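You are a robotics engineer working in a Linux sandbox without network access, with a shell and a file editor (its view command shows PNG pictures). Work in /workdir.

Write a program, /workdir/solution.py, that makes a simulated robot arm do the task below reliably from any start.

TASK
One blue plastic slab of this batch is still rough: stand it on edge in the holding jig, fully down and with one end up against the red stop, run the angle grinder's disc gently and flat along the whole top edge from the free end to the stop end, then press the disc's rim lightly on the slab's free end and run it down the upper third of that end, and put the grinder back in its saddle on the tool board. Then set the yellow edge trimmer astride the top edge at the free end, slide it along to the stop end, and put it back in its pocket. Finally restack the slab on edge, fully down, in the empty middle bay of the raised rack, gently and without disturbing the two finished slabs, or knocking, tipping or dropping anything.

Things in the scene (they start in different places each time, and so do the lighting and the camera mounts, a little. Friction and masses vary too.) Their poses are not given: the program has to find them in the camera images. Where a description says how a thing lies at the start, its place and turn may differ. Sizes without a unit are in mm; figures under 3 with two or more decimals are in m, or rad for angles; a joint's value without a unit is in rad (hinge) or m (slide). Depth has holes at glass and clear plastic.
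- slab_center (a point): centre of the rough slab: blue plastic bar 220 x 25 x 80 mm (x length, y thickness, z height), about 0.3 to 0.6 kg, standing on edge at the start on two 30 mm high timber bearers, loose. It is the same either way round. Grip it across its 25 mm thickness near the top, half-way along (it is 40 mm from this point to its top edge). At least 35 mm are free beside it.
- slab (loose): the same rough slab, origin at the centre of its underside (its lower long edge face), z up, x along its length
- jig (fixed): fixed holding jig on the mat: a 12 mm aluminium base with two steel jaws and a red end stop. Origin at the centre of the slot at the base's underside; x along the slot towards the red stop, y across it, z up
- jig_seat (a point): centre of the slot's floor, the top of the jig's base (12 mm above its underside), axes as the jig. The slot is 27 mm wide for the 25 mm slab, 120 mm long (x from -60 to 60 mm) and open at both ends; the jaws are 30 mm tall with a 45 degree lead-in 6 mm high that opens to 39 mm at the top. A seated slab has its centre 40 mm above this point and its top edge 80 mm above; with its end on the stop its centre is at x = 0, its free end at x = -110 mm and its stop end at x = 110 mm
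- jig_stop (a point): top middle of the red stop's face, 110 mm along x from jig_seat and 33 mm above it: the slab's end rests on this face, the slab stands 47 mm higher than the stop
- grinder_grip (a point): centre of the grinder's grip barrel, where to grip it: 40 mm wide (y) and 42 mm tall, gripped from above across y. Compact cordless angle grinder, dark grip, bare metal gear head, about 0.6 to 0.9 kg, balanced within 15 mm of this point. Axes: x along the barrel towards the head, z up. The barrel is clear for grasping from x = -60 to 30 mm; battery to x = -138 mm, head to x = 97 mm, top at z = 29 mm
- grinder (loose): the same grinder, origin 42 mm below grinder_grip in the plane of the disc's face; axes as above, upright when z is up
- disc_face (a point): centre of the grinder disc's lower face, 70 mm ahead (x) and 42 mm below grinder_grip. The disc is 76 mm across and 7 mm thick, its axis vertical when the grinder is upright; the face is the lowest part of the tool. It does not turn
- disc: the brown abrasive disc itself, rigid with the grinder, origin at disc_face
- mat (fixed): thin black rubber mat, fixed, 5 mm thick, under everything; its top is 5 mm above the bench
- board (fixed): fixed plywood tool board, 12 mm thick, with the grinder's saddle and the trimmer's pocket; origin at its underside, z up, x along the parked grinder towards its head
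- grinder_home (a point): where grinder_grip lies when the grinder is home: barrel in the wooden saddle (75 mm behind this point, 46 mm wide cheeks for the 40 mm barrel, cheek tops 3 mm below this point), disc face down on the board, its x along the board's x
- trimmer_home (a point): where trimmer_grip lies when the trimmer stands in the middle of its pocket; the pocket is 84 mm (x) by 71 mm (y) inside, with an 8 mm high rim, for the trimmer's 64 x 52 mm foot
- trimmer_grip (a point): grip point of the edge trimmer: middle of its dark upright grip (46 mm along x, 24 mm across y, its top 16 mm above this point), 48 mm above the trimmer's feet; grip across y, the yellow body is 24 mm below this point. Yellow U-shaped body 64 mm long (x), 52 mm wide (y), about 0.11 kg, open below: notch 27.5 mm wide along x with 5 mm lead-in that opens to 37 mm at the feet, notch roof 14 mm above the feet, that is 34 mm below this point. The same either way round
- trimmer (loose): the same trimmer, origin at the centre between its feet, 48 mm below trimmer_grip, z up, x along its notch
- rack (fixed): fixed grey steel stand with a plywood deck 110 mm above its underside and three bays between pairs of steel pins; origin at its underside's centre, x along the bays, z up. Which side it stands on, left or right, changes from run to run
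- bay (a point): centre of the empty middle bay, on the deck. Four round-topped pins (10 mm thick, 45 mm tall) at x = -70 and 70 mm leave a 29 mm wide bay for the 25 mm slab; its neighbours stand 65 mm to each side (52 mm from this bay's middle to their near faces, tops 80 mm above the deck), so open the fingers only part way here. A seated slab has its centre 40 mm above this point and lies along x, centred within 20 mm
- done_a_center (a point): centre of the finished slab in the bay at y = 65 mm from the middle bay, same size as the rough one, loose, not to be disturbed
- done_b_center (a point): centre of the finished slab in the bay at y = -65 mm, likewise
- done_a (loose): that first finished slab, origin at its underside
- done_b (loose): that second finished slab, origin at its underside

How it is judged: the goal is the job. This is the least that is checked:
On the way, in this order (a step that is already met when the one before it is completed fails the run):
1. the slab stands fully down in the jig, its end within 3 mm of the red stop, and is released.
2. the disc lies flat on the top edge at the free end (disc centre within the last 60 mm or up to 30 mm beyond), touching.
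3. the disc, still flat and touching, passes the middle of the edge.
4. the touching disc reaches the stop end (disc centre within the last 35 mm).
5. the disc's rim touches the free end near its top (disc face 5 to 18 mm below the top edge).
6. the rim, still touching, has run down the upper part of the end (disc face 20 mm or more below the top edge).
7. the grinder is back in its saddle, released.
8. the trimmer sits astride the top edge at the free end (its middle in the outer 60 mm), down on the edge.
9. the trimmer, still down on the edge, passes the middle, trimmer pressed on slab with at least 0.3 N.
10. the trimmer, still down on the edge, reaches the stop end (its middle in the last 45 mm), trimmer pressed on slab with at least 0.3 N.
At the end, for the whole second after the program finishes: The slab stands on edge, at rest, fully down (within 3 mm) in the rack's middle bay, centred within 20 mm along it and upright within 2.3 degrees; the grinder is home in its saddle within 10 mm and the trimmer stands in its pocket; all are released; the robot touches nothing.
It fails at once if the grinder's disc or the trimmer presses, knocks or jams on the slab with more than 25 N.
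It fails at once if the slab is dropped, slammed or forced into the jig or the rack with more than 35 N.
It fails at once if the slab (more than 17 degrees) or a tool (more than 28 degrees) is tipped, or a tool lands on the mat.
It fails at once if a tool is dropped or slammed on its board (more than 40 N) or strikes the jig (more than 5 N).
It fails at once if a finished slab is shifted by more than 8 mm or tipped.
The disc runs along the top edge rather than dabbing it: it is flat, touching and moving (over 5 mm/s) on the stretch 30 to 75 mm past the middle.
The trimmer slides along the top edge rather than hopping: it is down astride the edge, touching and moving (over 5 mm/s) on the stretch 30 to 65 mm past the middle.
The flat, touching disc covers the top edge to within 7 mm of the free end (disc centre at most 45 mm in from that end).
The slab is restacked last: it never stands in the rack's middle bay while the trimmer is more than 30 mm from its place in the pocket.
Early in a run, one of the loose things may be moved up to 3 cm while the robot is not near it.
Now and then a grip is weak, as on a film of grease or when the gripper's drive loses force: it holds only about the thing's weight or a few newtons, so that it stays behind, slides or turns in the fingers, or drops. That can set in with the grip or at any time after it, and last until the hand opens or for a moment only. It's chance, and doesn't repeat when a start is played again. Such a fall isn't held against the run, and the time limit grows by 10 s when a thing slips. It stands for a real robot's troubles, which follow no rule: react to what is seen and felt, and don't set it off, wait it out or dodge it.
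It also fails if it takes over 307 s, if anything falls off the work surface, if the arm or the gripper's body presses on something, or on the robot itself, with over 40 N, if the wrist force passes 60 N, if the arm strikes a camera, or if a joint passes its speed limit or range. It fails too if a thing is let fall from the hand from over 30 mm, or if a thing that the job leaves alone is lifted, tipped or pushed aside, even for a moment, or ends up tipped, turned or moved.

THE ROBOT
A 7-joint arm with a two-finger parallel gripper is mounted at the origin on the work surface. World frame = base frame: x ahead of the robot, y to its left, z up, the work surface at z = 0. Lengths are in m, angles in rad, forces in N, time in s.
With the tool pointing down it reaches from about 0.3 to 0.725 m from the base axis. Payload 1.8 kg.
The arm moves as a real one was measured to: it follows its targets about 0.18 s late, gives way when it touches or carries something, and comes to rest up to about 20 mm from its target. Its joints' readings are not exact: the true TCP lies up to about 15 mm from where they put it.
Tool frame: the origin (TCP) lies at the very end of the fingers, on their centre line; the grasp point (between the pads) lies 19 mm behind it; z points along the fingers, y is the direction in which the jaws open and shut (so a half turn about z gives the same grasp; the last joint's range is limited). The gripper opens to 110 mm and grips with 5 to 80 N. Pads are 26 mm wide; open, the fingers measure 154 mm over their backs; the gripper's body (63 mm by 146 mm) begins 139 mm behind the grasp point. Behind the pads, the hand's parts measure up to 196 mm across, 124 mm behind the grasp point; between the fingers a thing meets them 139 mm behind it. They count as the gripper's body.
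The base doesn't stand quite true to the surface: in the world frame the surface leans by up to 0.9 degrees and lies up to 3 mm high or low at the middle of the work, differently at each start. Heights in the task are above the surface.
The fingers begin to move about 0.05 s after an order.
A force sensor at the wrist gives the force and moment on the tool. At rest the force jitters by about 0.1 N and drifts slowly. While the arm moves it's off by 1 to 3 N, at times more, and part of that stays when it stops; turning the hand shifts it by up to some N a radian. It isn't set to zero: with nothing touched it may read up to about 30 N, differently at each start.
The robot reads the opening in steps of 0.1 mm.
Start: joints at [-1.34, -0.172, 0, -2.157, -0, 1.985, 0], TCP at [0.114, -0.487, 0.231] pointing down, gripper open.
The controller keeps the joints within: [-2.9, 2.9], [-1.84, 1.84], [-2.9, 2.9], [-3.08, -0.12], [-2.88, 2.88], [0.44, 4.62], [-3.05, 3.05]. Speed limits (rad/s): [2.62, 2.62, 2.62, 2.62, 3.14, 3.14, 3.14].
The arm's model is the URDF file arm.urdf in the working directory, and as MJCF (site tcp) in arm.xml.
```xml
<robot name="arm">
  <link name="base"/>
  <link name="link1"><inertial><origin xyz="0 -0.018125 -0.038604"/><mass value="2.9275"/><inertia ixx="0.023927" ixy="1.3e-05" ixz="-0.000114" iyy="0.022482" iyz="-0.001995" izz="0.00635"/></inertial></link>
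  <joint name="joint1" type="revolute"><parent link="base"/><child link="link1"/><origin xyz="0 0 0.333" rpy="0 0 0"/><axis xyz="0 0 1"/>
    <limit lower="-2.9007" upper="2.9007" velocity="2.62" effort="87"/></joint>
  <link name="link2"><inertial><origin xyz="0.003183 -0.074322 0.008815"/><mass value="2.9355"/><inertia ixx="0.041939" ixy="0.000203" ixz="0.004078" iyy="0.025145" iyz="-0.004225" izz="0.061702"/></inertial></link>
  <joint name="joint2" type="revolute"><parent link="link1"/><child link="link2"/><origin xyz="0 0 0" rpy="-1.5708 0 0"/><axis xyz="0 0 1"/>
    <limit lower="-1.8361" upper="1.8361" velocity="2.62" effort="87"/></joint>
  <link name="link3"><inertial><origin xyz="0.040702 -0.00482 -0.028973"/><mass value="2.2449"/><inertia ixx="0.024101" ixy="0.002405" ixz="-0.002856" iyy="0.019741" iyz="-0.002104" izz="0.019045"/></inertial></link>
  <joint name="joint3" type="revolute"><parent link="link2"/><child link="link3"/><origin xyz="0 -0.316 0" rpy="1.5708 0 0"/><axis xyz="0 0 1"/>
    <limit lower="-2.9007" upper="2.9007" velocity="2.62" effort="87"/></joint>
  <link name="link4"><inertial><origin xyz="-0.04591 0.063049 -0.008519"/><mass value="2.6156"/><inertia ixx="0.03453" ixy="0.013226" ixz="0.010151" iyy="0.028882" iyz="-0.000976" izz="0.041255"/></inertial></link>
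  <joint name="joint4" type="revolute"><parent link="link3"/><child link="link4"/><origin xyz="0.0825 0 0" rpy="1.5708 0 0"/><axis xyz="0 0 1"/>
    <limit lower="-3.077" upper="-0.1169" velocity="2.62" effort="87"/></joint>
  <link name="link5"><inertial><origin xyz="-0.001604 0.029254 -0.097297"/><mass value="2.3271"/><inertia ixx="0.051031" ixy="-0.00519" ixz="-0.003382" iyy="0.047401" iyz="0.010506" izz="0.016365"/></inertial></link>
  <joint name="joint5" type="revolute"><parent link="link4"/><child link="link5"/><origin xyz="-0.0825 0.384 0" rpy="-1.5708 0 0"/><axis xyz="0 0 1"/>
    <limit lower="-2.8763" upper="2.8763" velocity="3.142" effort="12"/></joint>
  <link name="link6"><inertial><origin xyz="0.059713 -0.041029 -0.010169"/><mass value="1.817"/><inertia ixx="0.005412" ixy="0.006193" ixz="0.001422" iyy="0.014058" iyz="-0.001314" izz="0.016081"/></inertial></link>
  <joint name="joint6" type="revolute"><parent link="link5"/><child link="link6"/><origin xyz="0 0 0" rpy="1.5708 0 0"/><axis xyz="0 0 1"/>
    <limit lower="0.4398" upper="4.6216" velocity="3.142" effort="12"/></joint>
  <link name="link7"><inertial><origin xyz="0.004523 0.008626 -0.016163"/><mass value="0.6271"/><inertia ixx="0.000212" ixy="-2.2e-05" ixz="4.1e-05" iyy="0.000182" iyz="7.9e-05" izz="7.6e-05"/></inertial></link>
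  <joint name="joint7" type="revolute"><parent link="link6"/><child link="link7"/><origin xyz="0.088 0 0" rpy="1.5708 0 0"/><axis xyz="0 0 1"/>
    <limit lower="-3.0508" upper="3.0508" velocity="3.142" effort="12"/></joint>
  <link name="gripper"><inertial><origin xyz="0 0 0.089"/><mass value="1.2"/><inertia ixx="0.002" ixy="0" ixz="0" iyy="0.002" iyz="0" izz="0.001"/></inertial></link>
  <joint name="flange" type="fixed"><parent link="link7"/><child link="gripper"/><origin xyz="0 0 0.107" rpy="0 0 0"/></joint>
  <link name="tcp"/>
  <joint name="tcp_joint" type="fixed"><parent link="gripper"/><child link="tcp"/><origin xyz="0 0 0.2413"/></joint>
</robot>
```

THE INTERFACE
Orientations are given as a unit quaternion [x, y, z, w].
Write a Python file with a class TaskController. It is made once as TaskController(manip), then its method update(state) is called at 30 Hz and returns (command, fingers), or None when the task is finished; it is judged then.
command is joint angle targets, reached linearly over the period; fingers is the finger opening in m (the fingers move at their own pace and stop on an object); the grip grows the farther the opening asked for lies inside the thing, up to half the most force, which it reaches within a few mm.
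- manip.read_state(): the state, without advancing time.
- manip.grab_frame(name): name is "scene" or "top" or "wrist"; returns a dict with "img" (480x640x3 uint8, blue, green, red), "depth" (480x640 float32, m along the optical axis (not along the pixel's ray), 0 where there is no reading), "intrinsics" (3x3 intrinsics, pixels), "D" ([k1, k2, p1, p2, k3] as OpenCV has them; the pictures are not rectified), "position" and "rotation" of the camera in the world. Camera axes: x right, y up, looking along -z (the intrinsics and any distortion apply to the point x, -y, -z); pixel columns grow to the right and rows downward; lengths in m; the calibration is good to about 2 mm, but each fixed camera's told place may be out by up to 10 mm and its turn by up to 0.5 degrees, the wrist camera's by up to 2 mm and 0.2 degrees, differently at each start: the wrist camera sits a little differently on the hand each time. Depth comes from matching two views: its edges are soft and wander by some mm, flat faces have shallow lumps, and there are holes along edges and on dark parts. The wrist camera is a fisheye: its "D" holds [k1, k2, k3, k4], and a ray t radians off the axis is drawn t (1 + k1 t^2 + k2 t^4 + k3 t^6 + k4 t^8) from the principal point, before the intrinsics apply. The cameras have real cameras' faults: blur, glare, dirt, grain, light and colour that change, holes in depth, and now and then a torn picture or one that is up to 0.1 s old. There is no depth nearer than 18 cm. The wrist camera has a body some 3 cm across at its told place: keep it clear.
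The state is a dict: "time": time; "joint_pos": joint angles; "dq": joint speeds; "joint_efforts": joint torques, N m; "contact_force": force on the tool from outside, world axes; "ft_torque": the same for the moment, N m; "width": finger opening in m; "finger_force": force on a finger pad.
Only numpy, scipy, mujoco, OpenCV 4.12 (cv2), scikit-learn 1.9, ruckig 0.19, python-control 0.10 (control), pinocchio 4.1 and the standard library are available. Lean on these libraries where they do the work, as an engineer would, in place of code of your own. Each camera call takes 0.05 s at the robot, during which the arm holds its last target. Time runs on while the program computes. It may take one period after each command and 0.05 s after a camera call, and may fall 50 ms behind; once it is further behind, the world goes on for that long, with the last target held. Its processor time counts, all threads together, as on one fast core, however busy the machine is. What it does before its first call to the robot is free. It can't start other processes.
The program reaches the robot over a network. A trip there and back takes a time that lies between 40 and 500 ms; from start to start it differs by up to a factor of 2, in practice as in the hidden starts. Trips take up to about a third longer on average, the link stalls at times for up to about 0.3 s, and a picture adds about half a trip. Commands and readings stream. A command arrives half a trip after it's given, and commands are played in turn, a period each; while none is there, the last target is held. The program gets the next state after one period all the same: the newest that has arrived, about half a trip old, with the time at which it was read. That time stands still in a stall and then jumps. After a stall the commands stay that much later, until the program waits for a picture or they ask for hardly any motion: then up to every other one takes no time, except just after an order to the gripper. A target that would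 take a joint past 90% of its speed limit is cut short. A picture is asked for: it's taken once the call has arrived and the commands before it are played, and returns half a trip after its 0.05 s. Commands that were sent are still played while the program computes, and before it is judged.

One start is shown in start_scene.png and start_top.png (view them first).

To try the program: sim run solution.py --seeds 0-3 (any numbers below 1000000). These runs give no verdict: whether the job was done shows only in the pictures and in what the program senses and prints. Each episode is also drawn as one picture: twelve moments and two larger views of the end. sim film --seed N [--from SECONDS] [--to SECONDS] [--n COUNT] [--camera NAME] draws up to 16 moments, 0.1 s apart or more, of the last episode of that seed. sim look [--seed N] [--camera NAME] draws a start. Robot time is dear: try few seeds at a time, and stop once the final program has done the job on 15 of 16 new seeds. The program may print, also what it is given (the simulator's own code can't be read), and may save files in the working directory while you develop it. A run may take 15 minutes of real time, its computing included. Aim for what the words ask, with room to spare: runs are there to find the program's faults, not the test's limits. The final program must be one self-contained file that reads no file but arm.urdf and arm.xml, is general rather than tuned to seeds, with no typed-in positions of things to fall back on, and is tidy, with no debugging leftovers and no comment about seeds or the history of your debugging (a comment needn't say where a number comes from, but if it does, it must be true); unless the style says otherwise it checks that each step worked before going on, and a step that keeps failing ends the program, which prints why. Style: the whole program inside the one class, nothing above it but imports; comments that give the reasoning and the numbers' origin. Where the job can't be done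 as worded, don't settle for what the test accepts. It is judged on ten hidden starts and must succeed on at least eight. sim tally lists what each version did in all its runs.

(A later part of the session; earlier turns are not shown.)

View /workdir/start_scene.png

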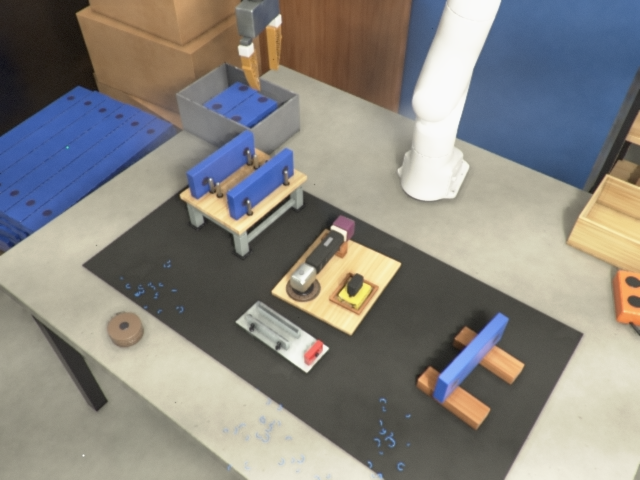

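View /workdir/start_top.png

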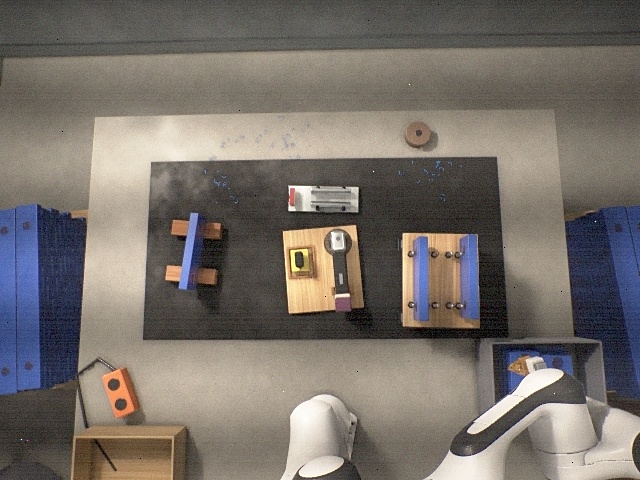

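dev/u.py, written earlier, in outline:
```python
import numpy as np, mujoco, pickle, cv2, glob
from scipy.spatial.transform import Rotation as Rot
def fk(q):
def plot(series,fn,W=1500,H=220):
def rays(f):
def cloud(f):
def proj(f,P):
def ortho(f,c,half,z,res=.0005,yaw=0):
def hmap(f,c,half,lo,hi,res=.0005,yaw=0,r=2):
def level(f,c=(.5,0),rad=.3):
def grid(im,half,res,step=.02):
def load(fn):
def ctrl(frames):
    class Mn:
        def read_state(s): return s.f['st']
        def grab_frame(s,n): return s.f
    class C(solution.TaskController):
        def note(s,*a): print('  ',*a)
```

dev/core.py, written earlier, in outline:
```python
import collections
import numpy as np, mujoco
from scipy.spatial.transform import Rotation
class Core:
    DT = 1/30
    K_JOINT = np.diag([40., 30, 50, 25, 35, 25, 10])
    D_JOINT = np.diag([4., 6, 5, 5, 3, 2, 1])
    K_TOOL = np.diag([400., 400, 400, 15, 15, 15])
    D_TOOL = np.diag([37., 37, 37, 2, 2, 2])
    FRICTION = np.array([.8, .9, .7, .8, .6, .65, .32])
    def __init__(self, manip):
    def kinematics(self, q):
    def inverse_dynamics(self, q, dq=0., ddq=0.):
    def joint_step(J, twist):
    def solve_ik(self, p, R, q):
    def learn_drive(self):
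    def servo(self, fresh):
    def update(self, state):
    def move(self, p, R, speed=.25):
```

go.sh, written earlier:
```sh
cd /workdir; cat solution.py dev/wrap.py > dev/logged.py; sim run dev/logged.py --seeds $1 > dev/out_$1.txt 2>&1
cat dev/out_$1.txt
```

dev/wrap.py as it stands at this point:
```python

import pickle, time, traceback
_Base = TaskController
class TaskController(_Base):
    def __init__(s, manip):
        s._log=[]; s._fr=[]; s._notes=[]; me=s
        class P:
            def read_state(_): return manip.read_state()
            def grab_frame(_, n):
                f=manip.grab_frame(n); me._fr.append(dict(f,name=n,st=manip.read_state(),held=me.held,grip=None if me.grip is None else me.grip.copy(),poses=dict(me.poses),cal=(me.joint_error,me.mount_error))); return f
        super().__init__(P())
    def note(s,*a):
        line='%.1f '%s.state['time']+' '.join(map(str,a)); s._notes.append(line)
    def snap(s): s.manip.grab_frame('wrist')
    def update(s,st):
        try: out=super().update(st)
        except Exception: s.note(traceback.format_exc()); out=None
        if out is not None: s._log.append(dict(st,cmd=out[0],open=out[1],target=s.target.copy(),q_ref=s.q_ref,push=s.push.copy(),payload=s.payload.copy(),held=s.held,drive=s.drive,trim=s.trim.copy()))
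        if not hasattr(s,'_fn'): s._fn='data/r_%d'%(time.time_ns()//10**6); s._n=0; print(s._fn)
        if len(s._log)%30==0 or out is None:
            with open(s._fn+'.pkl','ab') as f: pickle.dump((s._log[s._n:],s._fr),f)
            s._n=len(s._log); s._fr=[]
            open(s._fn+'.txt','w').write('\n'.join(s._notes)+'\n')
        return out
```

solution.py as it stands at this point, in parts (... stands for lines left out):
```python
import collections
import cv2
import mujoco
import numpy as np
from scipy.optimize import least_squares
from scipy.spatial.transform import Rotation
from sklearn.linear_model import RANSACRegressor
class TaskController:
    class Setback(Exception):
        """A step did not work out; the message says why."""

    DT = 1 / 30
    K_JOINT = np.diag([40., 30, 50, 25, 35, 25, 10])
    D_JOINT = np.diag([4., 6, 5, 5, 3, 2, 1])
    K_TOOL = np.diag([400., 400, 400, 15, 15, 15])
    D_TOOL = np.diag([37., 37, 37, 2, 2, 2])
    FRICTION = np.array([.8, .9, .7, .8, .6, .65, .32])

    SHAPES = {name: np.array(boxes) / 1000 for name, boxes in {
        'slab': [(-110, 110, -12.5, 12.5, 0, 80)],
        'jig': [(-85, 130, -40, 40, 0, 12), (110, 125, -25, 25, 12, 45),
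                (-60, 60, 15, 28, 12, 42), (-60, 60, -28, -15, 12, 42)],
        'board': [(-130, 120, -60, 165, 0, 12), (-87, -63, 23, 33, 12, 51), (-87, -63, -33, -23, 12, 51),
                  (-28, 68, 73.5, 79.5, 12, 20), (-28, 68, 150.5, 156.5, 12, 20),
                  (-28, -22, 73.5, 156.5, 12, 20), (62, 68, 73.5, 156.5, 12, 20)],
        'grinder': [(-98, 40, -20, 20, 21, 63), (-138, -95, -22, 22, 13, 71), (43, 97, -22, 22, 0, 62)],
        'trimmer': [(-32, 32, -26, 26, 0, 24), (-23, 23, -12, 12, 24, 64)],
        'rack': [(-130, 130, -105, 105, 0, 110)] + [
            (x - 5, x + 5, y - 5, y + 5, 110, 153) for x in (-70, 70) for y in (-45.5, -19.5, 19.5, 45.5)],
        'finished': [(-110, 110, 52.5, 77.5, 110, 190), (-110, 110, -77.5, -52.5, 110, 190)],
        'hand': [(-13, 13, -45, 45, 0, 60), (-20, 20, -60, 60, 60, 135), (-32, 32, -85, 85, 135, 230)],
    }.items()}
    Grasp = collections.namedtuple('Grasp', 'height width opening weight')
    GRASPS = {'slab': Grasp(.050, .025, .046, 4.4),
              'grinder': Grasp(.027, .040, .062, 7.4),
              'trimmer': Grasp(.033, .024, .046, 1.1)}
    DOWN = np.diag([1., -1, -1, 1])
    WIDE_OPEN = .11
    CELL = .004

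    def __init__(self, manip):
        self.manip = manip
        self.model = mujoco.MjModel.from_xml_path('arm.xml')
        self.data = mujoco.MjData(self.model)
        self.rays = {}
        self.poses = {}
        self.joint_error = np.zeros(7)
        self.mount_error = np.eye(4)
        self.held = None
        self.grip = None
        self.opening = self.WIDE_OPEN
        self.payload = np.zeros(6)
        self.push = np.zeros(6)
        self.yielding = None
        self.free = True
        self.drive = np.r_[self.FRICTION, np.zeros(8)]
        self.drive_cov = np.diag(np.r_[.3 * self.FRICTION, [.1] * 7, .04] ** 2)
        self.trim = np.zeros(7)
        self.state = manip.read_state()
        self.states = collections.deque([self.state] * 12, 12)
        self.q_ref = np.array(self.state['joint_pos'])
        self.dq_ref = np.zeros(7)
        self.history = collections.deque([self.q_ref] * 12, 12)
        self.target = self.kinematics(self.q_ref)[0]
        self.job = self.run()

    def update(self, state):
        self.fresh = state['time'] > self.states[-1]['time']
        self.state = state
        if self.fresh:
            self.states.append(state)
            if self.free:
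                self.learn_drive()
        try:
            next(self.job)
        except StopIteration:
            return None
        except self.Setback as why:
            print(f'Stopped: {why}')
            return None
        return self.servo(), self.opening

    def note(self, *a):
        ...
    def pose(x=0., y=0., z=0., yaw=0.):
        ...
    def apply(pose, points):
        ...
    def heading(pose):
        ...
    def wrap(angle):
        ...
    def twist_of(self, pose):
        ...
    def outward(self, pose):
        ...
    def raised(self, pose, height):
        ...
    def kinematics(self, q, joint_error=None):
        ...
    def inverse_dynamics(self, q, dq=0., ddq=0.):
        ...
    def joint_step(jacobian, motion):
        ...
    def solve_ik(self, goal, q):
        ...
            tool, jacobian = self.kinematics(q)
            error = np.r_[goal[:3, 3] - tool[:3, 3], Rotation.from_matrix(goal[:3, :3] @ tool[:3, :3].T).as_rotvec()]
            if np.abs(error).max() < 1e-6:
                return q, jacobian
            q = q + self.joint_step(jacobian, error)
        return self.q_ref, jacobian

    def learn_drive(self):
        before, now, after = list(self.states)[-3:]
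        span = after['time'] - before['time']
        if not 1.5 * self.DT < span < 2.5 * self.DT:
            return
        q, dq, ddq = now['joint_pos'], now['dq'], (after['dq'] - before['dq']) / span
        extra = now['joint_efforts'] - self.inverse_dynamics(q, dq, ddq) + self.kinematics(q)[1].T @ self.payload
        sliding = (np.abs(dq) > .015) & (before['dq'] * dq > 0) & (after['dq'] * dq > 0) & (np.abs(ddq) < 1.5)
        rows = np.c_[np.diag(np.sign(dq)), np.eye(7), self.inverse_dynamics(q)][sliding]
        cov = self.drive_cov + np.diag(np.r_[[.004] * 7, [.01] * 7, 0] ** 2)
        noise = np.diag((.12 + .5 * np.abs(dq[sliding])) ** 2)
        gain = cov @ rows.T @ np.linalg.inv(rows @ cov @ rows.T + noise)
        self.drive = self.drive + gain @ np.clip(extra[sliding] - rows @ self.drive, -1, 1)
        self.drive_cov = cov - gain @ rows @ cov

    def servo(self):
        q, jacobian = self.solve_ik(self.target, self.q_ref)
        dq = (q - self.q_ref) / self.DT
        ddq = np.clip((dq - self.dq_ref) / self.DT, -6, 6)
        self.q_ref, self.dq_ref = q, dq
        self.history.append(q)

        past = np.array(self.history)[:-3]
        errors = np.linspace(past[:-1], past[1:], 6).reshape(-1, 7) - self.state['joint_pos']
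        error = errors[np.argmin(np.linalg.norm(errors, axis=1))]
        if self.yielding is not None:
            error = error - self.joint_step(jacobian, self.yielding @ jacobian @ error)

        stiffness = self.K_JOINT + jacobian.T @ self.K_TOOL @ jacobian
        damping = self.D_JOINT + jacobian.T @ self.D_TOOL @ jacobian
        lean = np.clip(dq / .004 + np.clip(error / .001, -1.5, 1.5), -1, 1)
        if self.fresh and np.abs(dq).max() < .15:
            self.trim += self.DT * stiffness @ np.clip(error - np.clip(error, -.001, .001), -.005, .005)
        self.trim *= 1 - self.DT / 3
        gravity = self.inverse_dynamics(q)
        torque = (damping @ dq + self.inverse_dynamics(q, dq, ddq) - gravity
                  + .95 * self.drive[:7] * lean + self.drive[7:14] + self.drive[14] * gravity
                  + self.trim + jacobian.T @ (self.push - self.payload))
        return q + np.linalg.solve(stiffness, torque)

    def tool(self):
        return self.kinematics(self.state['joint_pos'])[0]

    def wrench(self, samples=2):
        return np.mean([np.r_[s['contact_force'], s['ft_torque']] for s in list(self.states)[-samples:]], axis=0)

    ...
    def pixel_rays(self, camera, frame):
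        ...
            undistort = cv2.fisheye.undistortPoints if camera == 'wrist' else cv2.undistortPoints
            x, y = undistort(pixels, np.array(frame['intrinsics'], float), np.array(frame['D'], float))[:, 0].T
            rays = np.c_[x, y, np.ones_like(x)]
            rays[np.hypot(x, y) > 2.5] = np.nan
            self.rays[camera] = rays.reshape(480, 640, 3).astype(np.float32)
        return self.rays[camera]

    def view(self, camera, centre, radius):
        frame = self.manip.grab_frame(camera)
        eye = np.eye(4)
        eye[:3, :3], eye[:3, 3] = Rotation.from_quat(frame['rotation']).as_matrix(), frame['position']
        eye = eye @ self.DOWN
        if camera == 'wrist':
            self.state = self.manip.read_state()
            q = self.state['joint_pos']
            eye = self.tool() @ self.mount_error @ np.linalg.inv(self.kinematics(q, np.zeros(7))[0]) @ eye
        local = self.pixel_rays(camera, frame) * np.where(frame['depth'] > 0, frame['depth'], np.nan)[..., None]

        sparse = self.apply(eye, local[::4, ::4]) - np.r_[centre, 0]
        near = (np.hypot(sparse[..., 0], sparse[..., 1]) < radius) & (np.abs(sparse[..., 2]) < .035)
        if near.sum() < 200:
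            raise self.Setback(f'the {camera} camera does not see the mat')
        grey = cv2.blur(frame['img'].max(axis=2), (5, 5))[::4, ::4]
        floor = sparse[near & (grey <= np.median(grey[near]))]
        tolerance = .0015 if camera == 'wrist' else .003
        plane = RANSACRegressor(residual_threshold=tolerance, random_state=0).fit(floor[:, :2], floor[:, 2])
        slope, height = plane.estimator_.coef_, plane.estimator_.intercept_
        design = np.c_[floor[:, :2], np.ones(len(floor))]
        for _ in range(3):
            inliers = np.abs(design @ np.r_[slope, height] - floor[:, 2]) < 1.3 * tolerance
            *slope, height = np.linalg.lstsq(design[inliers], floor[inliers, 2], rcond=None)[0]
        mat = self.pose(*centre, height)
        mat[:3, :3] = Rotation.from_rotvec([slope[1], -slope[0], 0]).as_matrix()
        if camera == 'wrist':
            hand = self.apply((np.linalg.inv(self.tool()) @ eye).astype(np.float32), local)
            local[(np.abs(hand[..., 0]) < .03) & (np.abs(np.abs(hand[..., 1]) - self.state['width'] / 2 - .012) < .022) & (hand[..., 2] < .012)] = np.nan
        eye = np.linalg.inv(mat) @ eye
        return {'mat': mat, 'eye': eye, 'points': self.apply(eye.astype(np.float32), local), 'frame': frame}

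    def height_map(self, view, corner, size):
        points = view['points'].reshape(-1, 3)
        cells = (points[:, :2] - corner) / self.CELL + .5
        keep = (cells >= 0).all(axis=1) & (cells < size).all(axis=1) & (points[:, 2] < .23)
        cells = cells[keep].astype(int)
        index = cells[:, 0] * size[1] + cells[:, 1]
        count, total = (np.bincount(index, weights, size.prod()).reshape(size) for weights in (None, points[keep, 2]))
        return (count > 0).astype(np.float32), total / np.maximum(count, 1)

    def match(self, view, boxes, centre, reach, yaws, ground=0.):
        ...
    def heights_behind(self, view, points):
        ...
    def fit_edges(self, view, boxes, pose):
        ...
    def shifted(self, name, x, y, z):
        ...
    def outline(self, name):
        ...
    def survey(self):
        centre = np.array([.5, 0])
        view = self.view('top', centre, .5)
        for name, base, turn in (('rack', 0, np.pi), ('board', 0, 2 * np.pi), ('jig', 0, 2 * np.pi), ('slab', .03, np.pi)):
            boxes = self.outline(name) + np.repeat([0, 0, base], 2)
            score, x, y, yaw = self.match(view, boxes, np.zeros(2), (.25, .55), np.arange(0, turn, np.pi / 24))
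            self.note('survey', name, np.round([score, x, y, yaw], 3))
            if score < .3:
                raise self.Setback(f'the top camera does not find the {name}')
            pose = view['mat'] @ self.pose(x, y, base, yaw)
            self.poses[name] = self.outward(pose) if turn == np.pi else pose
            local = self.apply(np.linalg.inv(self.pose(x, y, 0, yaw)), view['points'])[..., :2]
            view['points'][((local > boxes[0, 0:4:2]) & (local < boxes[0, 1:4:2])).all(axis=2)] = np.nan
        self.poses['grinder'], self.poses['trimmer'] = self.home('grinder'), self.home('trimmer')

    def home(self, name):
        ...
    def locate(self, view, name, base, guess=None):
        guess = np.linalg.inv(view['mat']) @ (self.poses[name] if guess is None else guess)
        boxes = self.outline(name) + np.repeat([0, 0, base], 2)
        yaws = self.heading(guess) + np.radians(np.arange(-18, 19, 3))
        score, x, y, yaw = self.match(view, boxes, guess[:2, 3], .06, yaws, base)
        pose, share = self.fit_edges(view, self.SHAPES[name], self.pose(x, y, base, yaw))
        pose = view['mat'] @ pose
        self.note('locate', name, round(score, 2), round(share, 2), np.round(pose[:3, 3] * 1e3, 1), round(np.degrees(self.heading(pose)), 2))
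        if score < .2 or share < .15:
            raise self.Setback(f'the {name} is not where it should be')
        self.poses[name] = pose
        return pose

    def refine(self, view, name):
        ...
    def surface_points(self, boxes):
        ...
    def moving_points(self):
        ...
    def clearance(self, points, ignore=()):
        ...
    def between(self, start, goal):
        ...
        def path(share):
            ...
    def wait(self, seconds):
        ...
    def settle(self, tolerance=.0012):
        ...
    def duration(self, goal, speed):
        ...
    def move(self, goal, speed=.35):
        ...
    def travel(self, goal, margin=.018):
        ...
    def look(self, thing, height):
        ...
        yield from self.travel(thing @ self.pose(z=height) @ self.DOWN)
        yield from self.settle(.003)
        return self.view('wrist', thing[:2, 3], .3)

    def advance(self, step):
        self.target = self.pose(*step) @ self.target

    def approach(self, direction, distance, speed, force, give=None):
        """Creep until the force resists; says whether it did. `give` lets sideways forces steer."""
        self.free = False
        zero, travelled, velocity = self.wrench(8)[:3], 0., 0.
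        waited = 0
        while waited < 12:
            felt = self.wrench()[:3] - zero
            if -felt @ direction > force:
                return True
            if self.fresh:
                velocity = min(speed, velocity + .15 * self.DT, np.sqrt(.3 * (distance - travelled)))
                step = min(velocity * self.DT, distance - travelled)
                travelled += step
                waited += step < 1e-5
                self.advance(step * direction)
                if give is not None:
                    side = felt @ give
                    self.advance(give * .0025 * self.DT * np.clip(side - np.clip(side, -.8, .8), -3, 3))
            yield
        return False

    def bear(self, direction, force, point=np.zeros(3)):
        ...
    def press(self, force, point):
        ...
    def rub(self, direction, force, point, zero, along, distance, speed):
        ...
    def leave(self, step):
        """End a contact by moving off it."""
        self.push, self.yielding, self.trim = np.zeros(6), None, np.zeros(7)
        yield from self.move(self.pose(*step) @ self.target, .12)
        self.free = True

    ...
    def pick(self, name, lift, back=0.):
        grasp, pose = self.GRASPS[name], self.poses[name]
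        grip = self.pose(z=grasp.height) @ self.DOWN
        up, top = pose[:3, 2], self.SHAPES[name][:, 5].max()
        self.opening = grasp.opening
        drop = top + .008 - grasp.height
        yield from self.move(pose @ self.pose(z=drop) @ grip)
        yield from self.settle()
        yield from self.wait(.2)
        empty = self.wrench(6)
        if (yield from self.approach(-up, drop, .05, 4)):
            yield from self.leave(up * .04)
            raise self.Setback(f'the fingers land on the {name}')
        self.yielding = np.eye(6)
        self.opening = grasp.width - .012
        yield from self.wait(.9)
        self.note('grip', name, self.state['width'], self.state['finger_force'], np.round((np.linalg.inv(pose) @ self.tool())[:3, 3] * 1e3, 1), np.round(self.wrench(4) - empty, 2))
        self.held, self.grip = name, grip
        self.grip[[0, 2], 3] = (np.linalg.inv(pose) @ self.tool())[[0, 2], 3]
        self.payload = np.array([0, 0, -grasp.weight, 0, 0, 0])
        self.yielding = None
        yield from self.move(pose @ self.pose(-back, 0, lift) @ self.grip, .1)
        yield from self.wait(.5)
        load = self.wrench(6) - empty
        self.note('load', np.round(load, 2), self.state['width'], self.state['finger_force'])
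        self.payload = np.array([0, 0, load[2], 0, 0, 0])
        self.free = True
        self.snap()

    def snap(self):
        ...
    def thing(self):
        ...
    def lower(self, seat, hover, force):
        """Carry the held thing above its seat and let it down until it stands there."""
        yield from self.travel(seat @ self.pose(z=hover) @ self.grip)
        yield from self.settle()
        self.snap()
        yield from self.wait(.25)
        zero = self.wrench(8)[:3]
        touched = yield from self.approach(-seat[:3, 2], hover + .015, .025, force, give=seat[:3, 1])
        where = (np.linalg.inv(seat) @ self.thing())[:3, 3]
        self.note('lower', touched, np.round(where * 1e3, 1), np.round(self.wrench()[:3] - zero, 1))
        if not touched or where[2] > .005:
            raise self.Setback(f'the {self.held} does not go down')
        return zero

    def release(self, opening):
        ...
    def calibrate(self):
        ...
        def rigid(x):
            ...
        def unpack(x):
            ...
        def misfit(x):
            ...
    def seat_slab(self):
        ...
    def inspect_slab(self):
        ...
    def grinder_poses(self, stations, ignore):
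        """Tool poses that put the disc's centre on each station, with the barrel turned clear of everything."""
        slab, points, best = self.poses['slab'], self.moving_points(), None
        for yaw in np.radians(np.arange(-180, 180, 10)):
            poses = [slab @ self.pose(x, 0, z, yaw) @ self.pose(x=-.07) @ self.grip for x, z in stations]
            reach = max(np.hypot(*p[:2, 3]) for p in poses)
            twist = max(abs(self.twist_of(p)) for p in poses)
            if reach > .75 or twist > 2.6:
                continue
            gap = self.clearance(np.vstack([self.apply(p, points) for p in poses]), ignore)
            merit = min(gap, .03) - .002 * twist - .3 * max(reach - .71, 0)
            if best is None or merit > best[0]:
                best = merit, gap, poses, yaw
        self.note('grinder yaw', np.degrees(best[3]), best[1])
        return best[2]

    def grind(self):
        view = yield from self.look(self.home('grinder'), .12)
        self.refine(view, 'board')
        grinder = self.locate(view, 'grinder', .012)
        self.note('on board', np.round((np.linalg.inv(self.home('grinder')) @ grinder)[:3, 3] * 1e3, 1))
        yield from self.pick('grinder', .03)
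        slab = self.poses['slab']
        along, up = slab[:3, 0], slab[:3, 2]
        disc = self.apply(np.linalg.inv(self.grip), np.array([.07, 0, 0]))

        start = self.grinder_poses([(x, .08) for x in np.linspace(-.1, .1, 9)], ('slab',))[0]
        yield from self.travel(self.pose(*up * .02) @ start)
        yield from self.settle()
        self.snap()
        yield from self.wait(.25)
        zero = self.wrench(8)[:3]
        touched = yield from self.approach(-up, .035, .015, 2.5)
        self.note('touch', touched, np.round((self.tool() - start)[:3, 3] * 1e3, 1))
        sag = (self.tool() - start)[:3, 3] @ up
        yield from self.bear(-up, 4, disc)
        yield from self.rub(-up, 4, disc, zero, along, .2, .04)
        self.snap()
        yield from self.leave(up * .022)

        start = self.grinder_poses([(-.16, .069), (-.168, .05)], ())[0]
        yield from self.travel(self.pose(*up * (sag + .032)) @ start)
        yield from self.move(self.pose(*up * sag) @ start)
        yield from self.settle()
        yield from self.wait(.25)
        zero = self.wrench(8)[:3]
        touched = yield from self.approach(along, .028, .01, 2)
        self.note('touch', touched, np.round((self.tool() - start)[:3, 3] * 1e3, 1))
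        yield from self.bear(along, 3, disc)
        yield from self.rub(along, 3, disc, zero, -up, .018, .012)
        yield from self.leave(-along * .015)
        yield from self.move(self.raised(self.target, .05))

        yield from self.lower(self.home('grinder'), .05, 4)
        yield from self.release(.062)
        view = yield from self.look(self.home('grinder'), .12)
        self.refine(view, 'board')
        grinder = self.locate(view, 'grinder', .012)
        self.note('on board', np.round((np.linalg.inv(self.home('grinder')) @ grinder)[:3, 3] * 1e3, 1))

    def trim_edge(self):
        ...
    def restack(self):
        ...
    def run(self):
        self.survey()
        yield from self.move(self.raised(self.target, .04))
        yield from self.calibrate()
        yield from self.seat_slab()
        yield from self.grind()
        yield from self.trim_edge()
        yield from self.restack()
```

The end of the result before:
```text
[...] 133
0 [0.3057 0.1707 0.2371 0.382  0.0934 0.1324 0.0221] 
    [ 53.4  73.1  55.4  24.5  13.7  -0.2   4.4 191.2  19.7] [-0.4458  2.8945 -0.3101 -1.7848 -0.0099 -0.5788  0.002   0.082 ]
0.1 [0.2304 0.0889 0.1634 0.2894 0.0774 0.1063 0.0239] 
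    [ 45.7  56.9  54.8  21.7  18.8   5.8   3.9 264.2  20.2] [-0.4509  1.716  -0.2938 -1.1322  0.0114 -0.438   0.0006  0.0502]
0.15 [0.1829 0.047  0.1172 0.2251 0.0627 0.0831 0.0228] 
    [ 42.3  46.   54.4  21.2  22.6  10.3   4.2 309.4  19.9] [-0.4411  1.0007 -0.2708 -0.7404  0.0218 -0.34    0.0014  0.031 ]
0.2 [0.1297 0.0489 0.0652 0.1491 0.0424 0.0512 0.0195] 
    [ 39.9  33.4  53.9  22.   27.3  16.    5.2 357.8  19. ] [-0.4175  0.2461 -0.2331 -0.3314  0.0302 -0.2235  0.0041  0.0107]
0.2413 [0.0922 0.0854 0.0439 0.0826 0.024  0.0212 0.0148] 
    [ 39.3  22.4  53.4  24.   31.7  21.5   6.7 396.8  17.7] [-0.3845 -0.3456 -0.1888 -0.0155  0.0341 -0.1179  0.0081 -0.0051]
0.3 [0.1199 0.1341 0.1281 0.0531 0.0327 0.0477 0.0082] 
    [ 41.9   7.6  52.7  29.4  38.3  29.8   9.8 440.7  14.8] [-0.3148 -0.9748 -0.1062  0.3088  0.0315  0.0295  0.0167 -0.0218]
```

```bash
cd /workdir; cat > dev/a10.py <<'E'
import sys
from u import *
from core import Core
from scipy.signal import savgol_filter as sg
L,F=load(sys.argv[1]); t=np.array([l['time'] for l in L]); g=lambda k:np.array([l[k] for l in L])
q,c,dq,tau=g('joint_pos'),g('cmd'),g('dq'),g('joint_efforts')
im=np.full((900,1600,3),255,np.uint8)
ddq=sg(dq,5,2,deriv=1,delta=1/30,axis=0)
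def dot(j,x,y,col):
    lo,hi=q[:,j].min(),q[:,j].max(); cv2.circle(im,(int(400*(j%4)+20+360*(x-lo)/(hi-lo+1e-9)),int(225+450*(j//4)-y*70)),1,col)
for j in range(7): cv2.line(im,(400*(j%4)+20,225+450*(j//4)),(400*(j%4)+380,225+450*(j//4)),0)
for i in range(15,len(L)):
    D.qpos[:]=q[i]; D.qvel[:]=dq[i]; D.qacc[:]=ddq[i]; mujoco.mj_inverse(M,D); J=np.zeros((6,7)); mujoco.mj_jac(M,D,J[:3],J[3:],D.xpos[8],8)
    if np.abs(c[i-10:i-2]-c[i-6]).max()<.001 and abs(dq[i]).max()<.015:
        r=tau[i]-D.qfrc_bias-(Core.K_JOINT+J.T@Core.K_TOOL@J)@(c[i-6]-q[i])
        for j in range(7): dot(j,q[i,j],r[j],(0,160,0))
    if L[i]['held'] is None and abs(ddq[i]).max()<1.5:
        r=tau[i]-D.qfrc_inverse
        for j in range(7):
            if abs(dq[i,j])>.015: dot(j,q[i,j],r[j],(0,0,255) if dq[i,j]>0 else (255,0,0))
cv2.imwrite('m.png',im)
E
python dev/a10.py r_1799216586186
```

View /workdir/m.png

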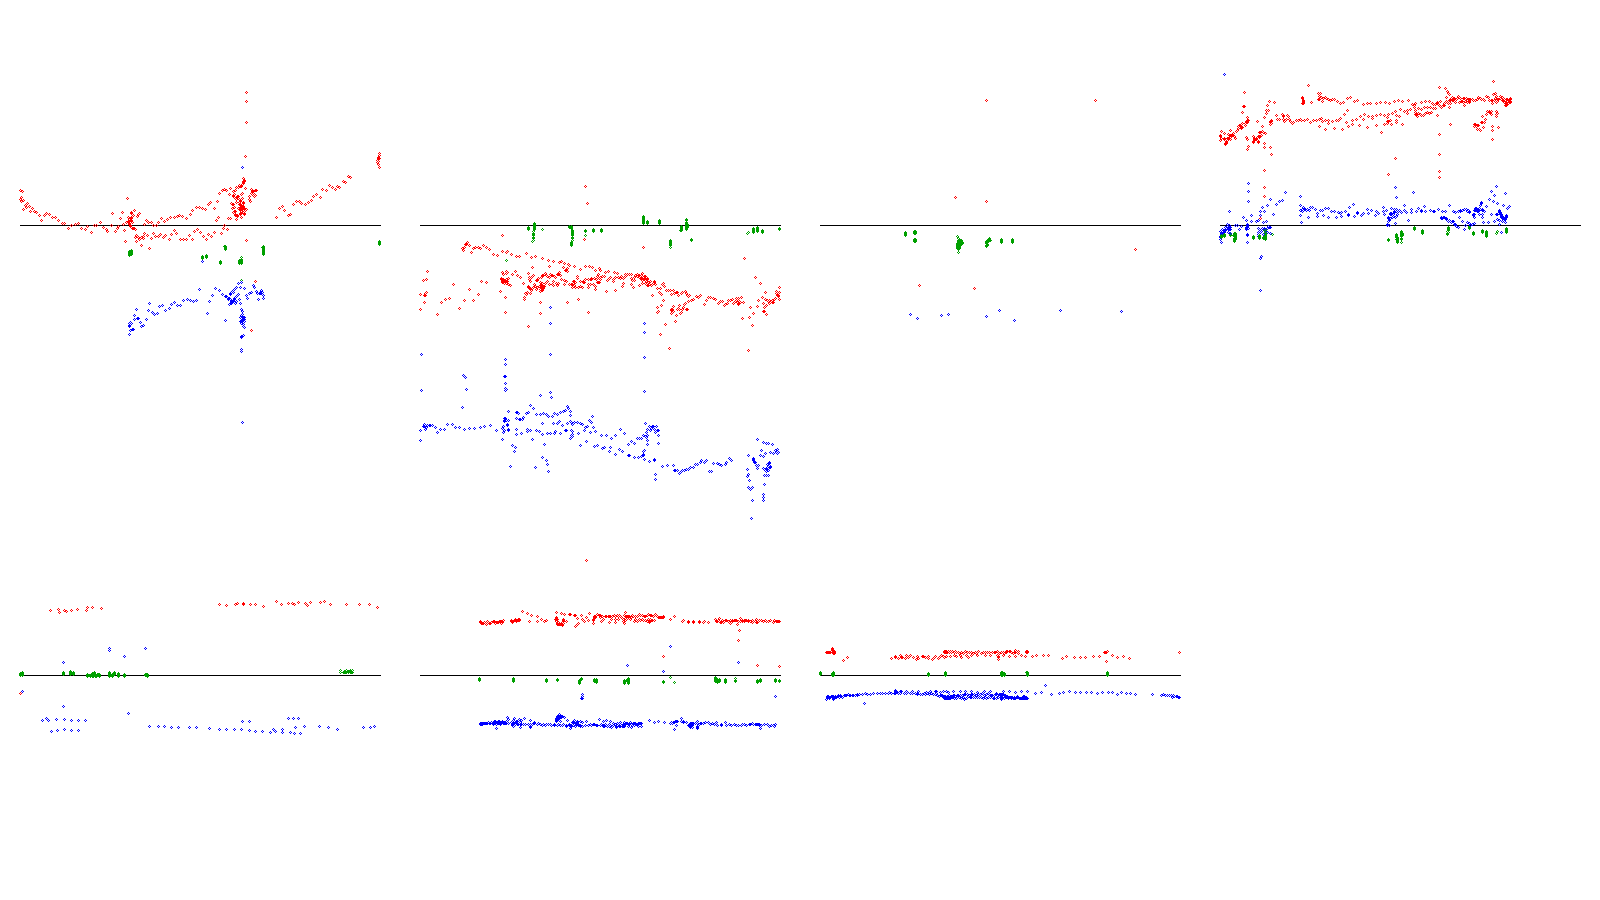

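```bash
cd /workdir; python - <<'E'
s=open('solution.py').read()
def rep(a,b,n=1):
    global s
    assert s.count(a)>=1,a
    s=s.replace(a,b)
def between(a,b,new):
    global s
    i=s.index(a); j=s.index(b,i); s=s[:i]+new+s[j:]
rep("[.8, .9, .7, .8, .6, .65, .32]","[.8, 1., .85, .77, .82, .7, .32]")
between("        self.free = True\n        self.drive","        self.trim = np","")
rep("""            if self.free:
                self.learn_drive()
""","")
rep("        self.free = False\n",""); rep("        self.free = True\n","")
between("    def learn_drive","    def servo","")
between("        stiffness = self.K_JOINT","    def tool(self)","""        flange = jacobian.copy()
        flange[:3] -= np.cross(jacobian[3:].T, .2413 * self.target[:3, 2]).T
        stiffness = self.K_JOINT + flange.T @ self.K_TOOL @ flange
        damping = self.D_JOINT + flange.T @ self.D_TOOL @ flange
        lean = np.clip(dq / .004 + np.clip(error / .001, -1.5, 1.5), -1, 1)
        if self.fresh and np.abs(dq).max() < .15:
            self.trim += 1.5 * self.DT * stiffness @ np.clip(error - np.clip(error, -.0008, .0008), -.005, .005)
        self.trim *= 1 - self.DT / 4
        gravity = self.inverse_dynamics(q)
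        torque = (damping @ dq + self.inverse_dynamics(q, dq, ddq) - gravity + .046 * gravity
                  + .95 * self.FRICTION * lean + self.trim + jacobian.T @ (self.push - self.payload))
        return q + np.linalg.solve(stiffness, torque)

""")
rep("    def view(self, camera, centre, radius):\n        frame","    def picture(self, camera):\n        frame")
between("\n        sparse = self.apply","        near = (np.hypot","""        return {'frame': frame, 'eye': eye, 'local': local}

    def seen_from(self, picture, origin):
        eye = np.linalg.inv(origin) @ picture['eye']
        return {'frame': picture['frame'], 'origin': origin, 'eye': eye, 'points': self.apply(eye.astype(np.float32), picture['local'])}

    def view(self, camera, centre, radius):
        picture = self.picture(camera)
        frame, eye, local = picture['frame'], picture['eye'], picture['local']
        sparse = self.apply(eye, local[::4, ::4]) - np.r_[centre, 0]
""")
between("        eye = np.linalg.inv(mat) @ eye","    def height_map","        return self.seen_from(picture, mat)\n\n")
rep("view['mat']","view['origin']")
rep("'grinder': Grasp(.027,","'grinder': Grasp(.030,")
rep("""        self.opening = grasp.width - .012
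        yield from self.wait(.9)
""","""        for self.opening in np.linspace(grasp.opening, grasp.width - .012, 15):
            yield
        yield from self.wait(.4)
""")
rep("""        self.snap()

    def snap(self):
        pass
""","""        self.check_grip()

    def check_grip(self):
        \"\"\"Measure how the thing sits between the fingers: it can slide down or along, and pitch.\"\"\"
        top, rear, front = {'slab': (.08, -.07, .11), 'grinder': (.0625, -.06, .097), 'trimmer': (.064, -.016, .023)}[self.held]
        picture = self.picture('wrist')
        x, y, z = self.seen_from(picture, self.thing())['points'].reshape(-1, 3).T
        strip = (np.abs(y) < .007) & (x > rear) & (x < front - .008) & (np.abs(z - top) < .028 + .4 * np.abs(x))
        if strip.sum() < 60:
            raise self.Setback(f'the {self.held} has slipped from the fingers')
        line = RANSACRegressor(residual_threshold=.0015, random_state=0).fit(x[strip, None], z[strip]).estimator_
        change = self.pose(z=line.intercept_)
        change[:3, :3] = Rotation.from_rotvec([0, -np.arctan(line.coef_[0]), 0]).as_matrix()
        change = change @ self.pose(z=-top)
        stations = front + np.arange(-.02, .03, .0005)
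        probes = np.stack(np.broadcast_arrays(stations, np.array([[-.004], [0], [.004]]), top), -1)
        beyond = (self.heights_behind(self.seen_from(picture, self.thing() @ change), probes) < top - .005).sum(axis=0) >= 2
        if beyond.any():
            change = change @ self.pose(stations[beyond.argmax()] - front)
        moved = np.linalg.inv(change) @ self.grip
        self.note('in hand', np.round((moved - self.grip)[:3, 3] * 1e3, 1), 'pitch', round(np.degrees(np.arctan(line.coef_[0])), 2))
        self.grip = moved
""")
between("    def approach(self","    def bear(","""    def approach(self, direction, distance, speed, force, zero=None, give=None, slow=0.):
        \"\"\"Creep until the force resists; says whether it did. `give` lets sideways forces steer.\"\"\"
        zero = self.wrench(6)[:3] if zero is None else zero
        travelled, velocity, waited = 0., 0., 0
        while waited < 10:
            felt = self.wrench(3)[:3] - zero
            if -felt @ direction > (force if travelled >= distance - slow or not slow else 2.5 * force):
                return True
            if self.fresh:
                left = max(distance - travelled, 0)
                velocity = min(speed, velocity + .15 * self.DT, np.sqrt(.3 * left), np.sqrt(.012 ** 2 + .2 * max(left - slow, 0)))
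                step = min(velocity * self.DT, left)
                travelled += step
                waited += step < 1e-5
                self.advance(step * direction)
                if give is not None:
                    side = felt @ give
                    self.advance(give * .0025 * self.DT * np.clip(side - np.clip(side, -1, 1), -3, 3))
            yield
        return False

""")
between("        yield from self.travel(seat @","        where = ","""        yield from self.travel(seat @ self.pose(z=hover) @ self.grip)
        yield from self.wait(.2)
        self.check_grip()
        yield from self.move(seat @ self.pose(z=hover) @ self.grip)
        yield from self.settle()
        zero = self.wrench(5)[:3]
        touched = yield from self.approach(-seat[:3, 2], hover + .02, .03, force, zero, give=seat[:3, 1], slow=.023)
""")
rep("""        self.snap()
        yield from self.leave(up * .022)
""","""        yield from self.leave(up * .022)
        self.check_grip()
""")
rep("        self.snap()\n","        self.check_grip()\n")
rep("""        yield from self.leave(-along * .015)
""","""        yield from self.leave(-along * .015)
        self.check_grip()
""")
rep("np.arange(-180, 180, 10)","np.arange(-110, 111, 10)")
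rep("self.grinder_poses([(-.16, .069), (-.168, .05)], ())","self.grinder_poses([(-.158, .069), (-.163, .05), (-.148, .05)], ('slab',))")
rep("min(gap, .03)","min(gap, .025)")
rep("        yield from self.move(self.raised(self.target, .04))\n","        yield from self.move(self.raised(self.target, .03))\n")
open('solution.py','w').write(s)
w=open('dev/wrap.py').read()
w=w.replace("drive=s.drive,","").replace("""        if out is not None: s._log""","""        if s.held and s._log and s._log[-1]['held'] and (abs(st['width']-s._log[-1]['width'])>.0002 or abs(st['finger_force']-s._log[-1]['finger_force'])>2): s.note('** finger',round(st['finger_force'],1),round(st['width']*1e3,1))
        if out is not None: s._log""")
open('dev/wrap.py','w').write(w)
E
time bash dev/go.sh 3-6 | grep -v -e survey -e 'travel' -e refine
```

```text
seed 3: ran (133.82 s, 3.64 s of it while the program computed)
  peaks (forces smoothed over 0.04 s; joint_speed as a share of its limit): {'wrist_N': 10.04, 'joint_speed': 0.54}
  printed:
    data/r_1799216956648
seed 4: ran (7.32 s, 2.52 s of it while the program computed)
  peaks (forces smoothed over 0.04 s; joint_speed as a share of its limit): {'wrist_N': 3.19, 'joint_speed': 0.27}
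  printed:
    data/r_1799216956768
    Stopped: the rack is not where it should be
seed 5: ran (20.17 s, 2.69 s of it while the program computed)
  peaks (forces smoothed over 0.04 s; joint_speed as a share of its limit): {'wrist_N': 1.7, 'joint_speed': 0.54}
  printed:
    data/r_1799216957087
    Stopped: the rack is not where it should be
seed 6: ran (6.57 s, 2.19 s of it while the program computed)
  peaks (forces smoothed over 0.04 s; joint_speed as a share of its limit): {'wrist_N': 1.69, 'joint_speed': 0.25}
  printed:
    data/r_1799216956574
    Stopped: the rack is not where it should be
seed 3 drawn, picture: /workdir/pics/film_19_3.png
seed 4 drawn, picture: /workdir/pics/film_19_4.png
seed 5 drawn, picture: /workdir/pics/film_19_5.png
seed 6 drawn, picture: /workdir/pics/film_19_6.png
4 run
== data/r_1799216956648
6.6 locate board 0.88 0.59 [434.1  -6.2   8.1] -6.06
8.3 locate board 0.78 0.55 [431.3  -2.6   6.9] -5.41
10.4 locate jig 0.86 0.64 [675.8 -95.3  12.2] 96.58
14.5 locate jig 0.9 0.62 [677.5 -94.5  12.2] 96.59
18.7 locate rack 0.64 0.4 [456.2 329.4   9.7] -6.29
18.7 calib [  6.9   6.6  -4.5  22.3  -7.7  -0.3  -0.9   0.   -1.2   0.9  -0.   -5.6
   4.1 -15.8] cost 4.4 1.9
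23.0 locate slab 0.75 0.73 [ 453.5 -339.3   30.1] 11.72
26.6 grip slab 0.022940000000000002 39.98431667756904 [-0.2 -0.2 50.7] [ 0.01  0.74 -0.78  0.25 -0.02  0.02]
27.5 load [-0.01 -0.09 -5.07  0.    0.01  0.  ] 0.022940000000000002 39.987405274305274
27.7 in hand [-0.4  0.  -0.3] pitch -0.24
30.3 in hand [ 1.9  0.  -0.3] pitch 0.25
33.6 lower True [-0.4 -0.4  0.6] [-0.9 -0.1  4.3]
35.8 stop True [-0.3 -0.8 12.8]
38.6 locate slab 0.72 0.76 [670.7 -80.7  16.6] 95.78
38.6 slab in jig [ 0.5 -0.8 12. ]
41.4 locate grinder 0.82 0.44 [424.5   7.1  13.2] -5.71
41.4 on board [ 2.2  0.1 -0. ]
45.4 grip grinder 0.037944 40.00037991267163 [ 0.4 -0.  30.5] [ 0.65  0.28 -0.57  0.15 -0.24 -0.12]
46.5 load [ 0.14 -0.05 -7.68 -0.01 -0.04  0.  ] 0.037944 39.98372216086864
46.7 in hand [ 4.   0.  -0.5] pitch -0.89
46.7 grinder yaw -100.0 0.046999999999999986
49.5 in hand [-0.1  0.   0.2] pitch 0.13
51.7 touch True [ 0.9  0.1 -0.6]
58.2 rub [3.67 4.13 4.98] 0.0042
58.9 in hand [0.4 0.  2.4] pitch 1.09
58.9 grinder yaw -110.0 0.054706547501506955
63.3 touch True [-0.8 11.8 -0.8]
65.9 rub [2.76 3.13 3.72] 0.0039
66.5 in hand [ 0.3  0.  -2.6] pitch -0.61
69.8 in hand [-0.1  0.   0.7] pitch -0.7
72.9 lower True [ 0.9 -0.2 -0.1] [-1.4 -0.5  6.1]
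75.9 locate grinder 0.82 0.51 [426.3   6.   13.3] -6.21
75.9 on board [ 4.4 -0.8  0. ]
78.7 locate slab 0.73 0.78 [670.6 -80.5  16.6] 96.1
78.7 slab in jig [ 0.5 -0.7 12. ]
81.6 locate trimmer 0.85 0.65 [459.9 116.5  14.2] -6.59
81.6 on board [ 7.1 -2.6  0. ]
85.8 grip trimmer 0.021948000000000002 39.99934493847377 [ 0.3 -0.2 33.2] [ 0.04 -0.12  0.2  -0.02 -0.02 -0.  ]
86.7 load [ 0.19  0.12 -0.94  0.01 -0.02  0.  ] 0.021948000000000002 39.999263901950144
87.1 in hand [-0.   0.  -0.3] pitch 0.07
90.9 in hand [0.5 0.  0.3] pitch 0.03
93.3 lower True [-0.   0.2  0.1] [ 0.  -0.2  1. ]
99.2 rub [2.91 3.76 4.9 ] 0.0041
103.1 in hand [0.6 0.  0.9] pitch -0.15
105.3 lower True [ 0.2 -0.2 -1. ] [-1.  -0.8  5.1]
108.1 locate trimmer 0.86 0.64 [455.  119.1  14.1] -5.96
108.1 on board [ 2.2 -0.7  0. ]
114.8 locate slab 0.72 0.69 [670.6 -80.   16.7] 96.11
114.8 slab in jig [ 0.8 -0.8 12. ]
118.4 grip slab 0.022940000000000002 39.998430142391044 [-0.4  0.3 50.4] [-0.77 -0.    0.05 -0.04  0.24 -0.02]
119.9 load [ 0.   -0.1  -5.31 -0.    0.01  0.  ] 0.022940000000000002 39.997567242608056
120.1 in hand [1.5 0.  0. ] pitch 0.01
125.1 in hand [-2.   0.   0.8] pitch -0.09
129.7 lower True [ 0.3  0.3 -0.9] [-1.1 -0.7  4.4]
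132.4 locate slab 0.75 0.72 [436.3 335.2 112.7] -6.16
132.4 in rack [ -0.9  -0.5 110. ]
== data/r_1799216956768
5.8 locate rack 0.6 0.07 [ 472.3 -321.3   14.2] -5.92
== data/r_1799216957087
6.1 locate board 0.89 0.56 [ 434.6 -125.5    9.5] 3.74
7.9 locate board 0.78 0.48 [ 432.9 -120.6    7.7] 4.01
10.7 locate jig 0.86 0.62 [615.4  59.8  11.2] 92.93
14.7 locate jig 0.88 0.6 [618.7  63.1  11.2] 92.87
18.7 locate rack 0.63 0.04 [436.2 310.8  14.6] -8.76
== data/r_1799216956574
5.1 locate rack 0.63 0.06 [ 452.1 -378.2   14. ] -3.15

real	2m45.646s
user	0m0.065s
sys	0m0.032s
```

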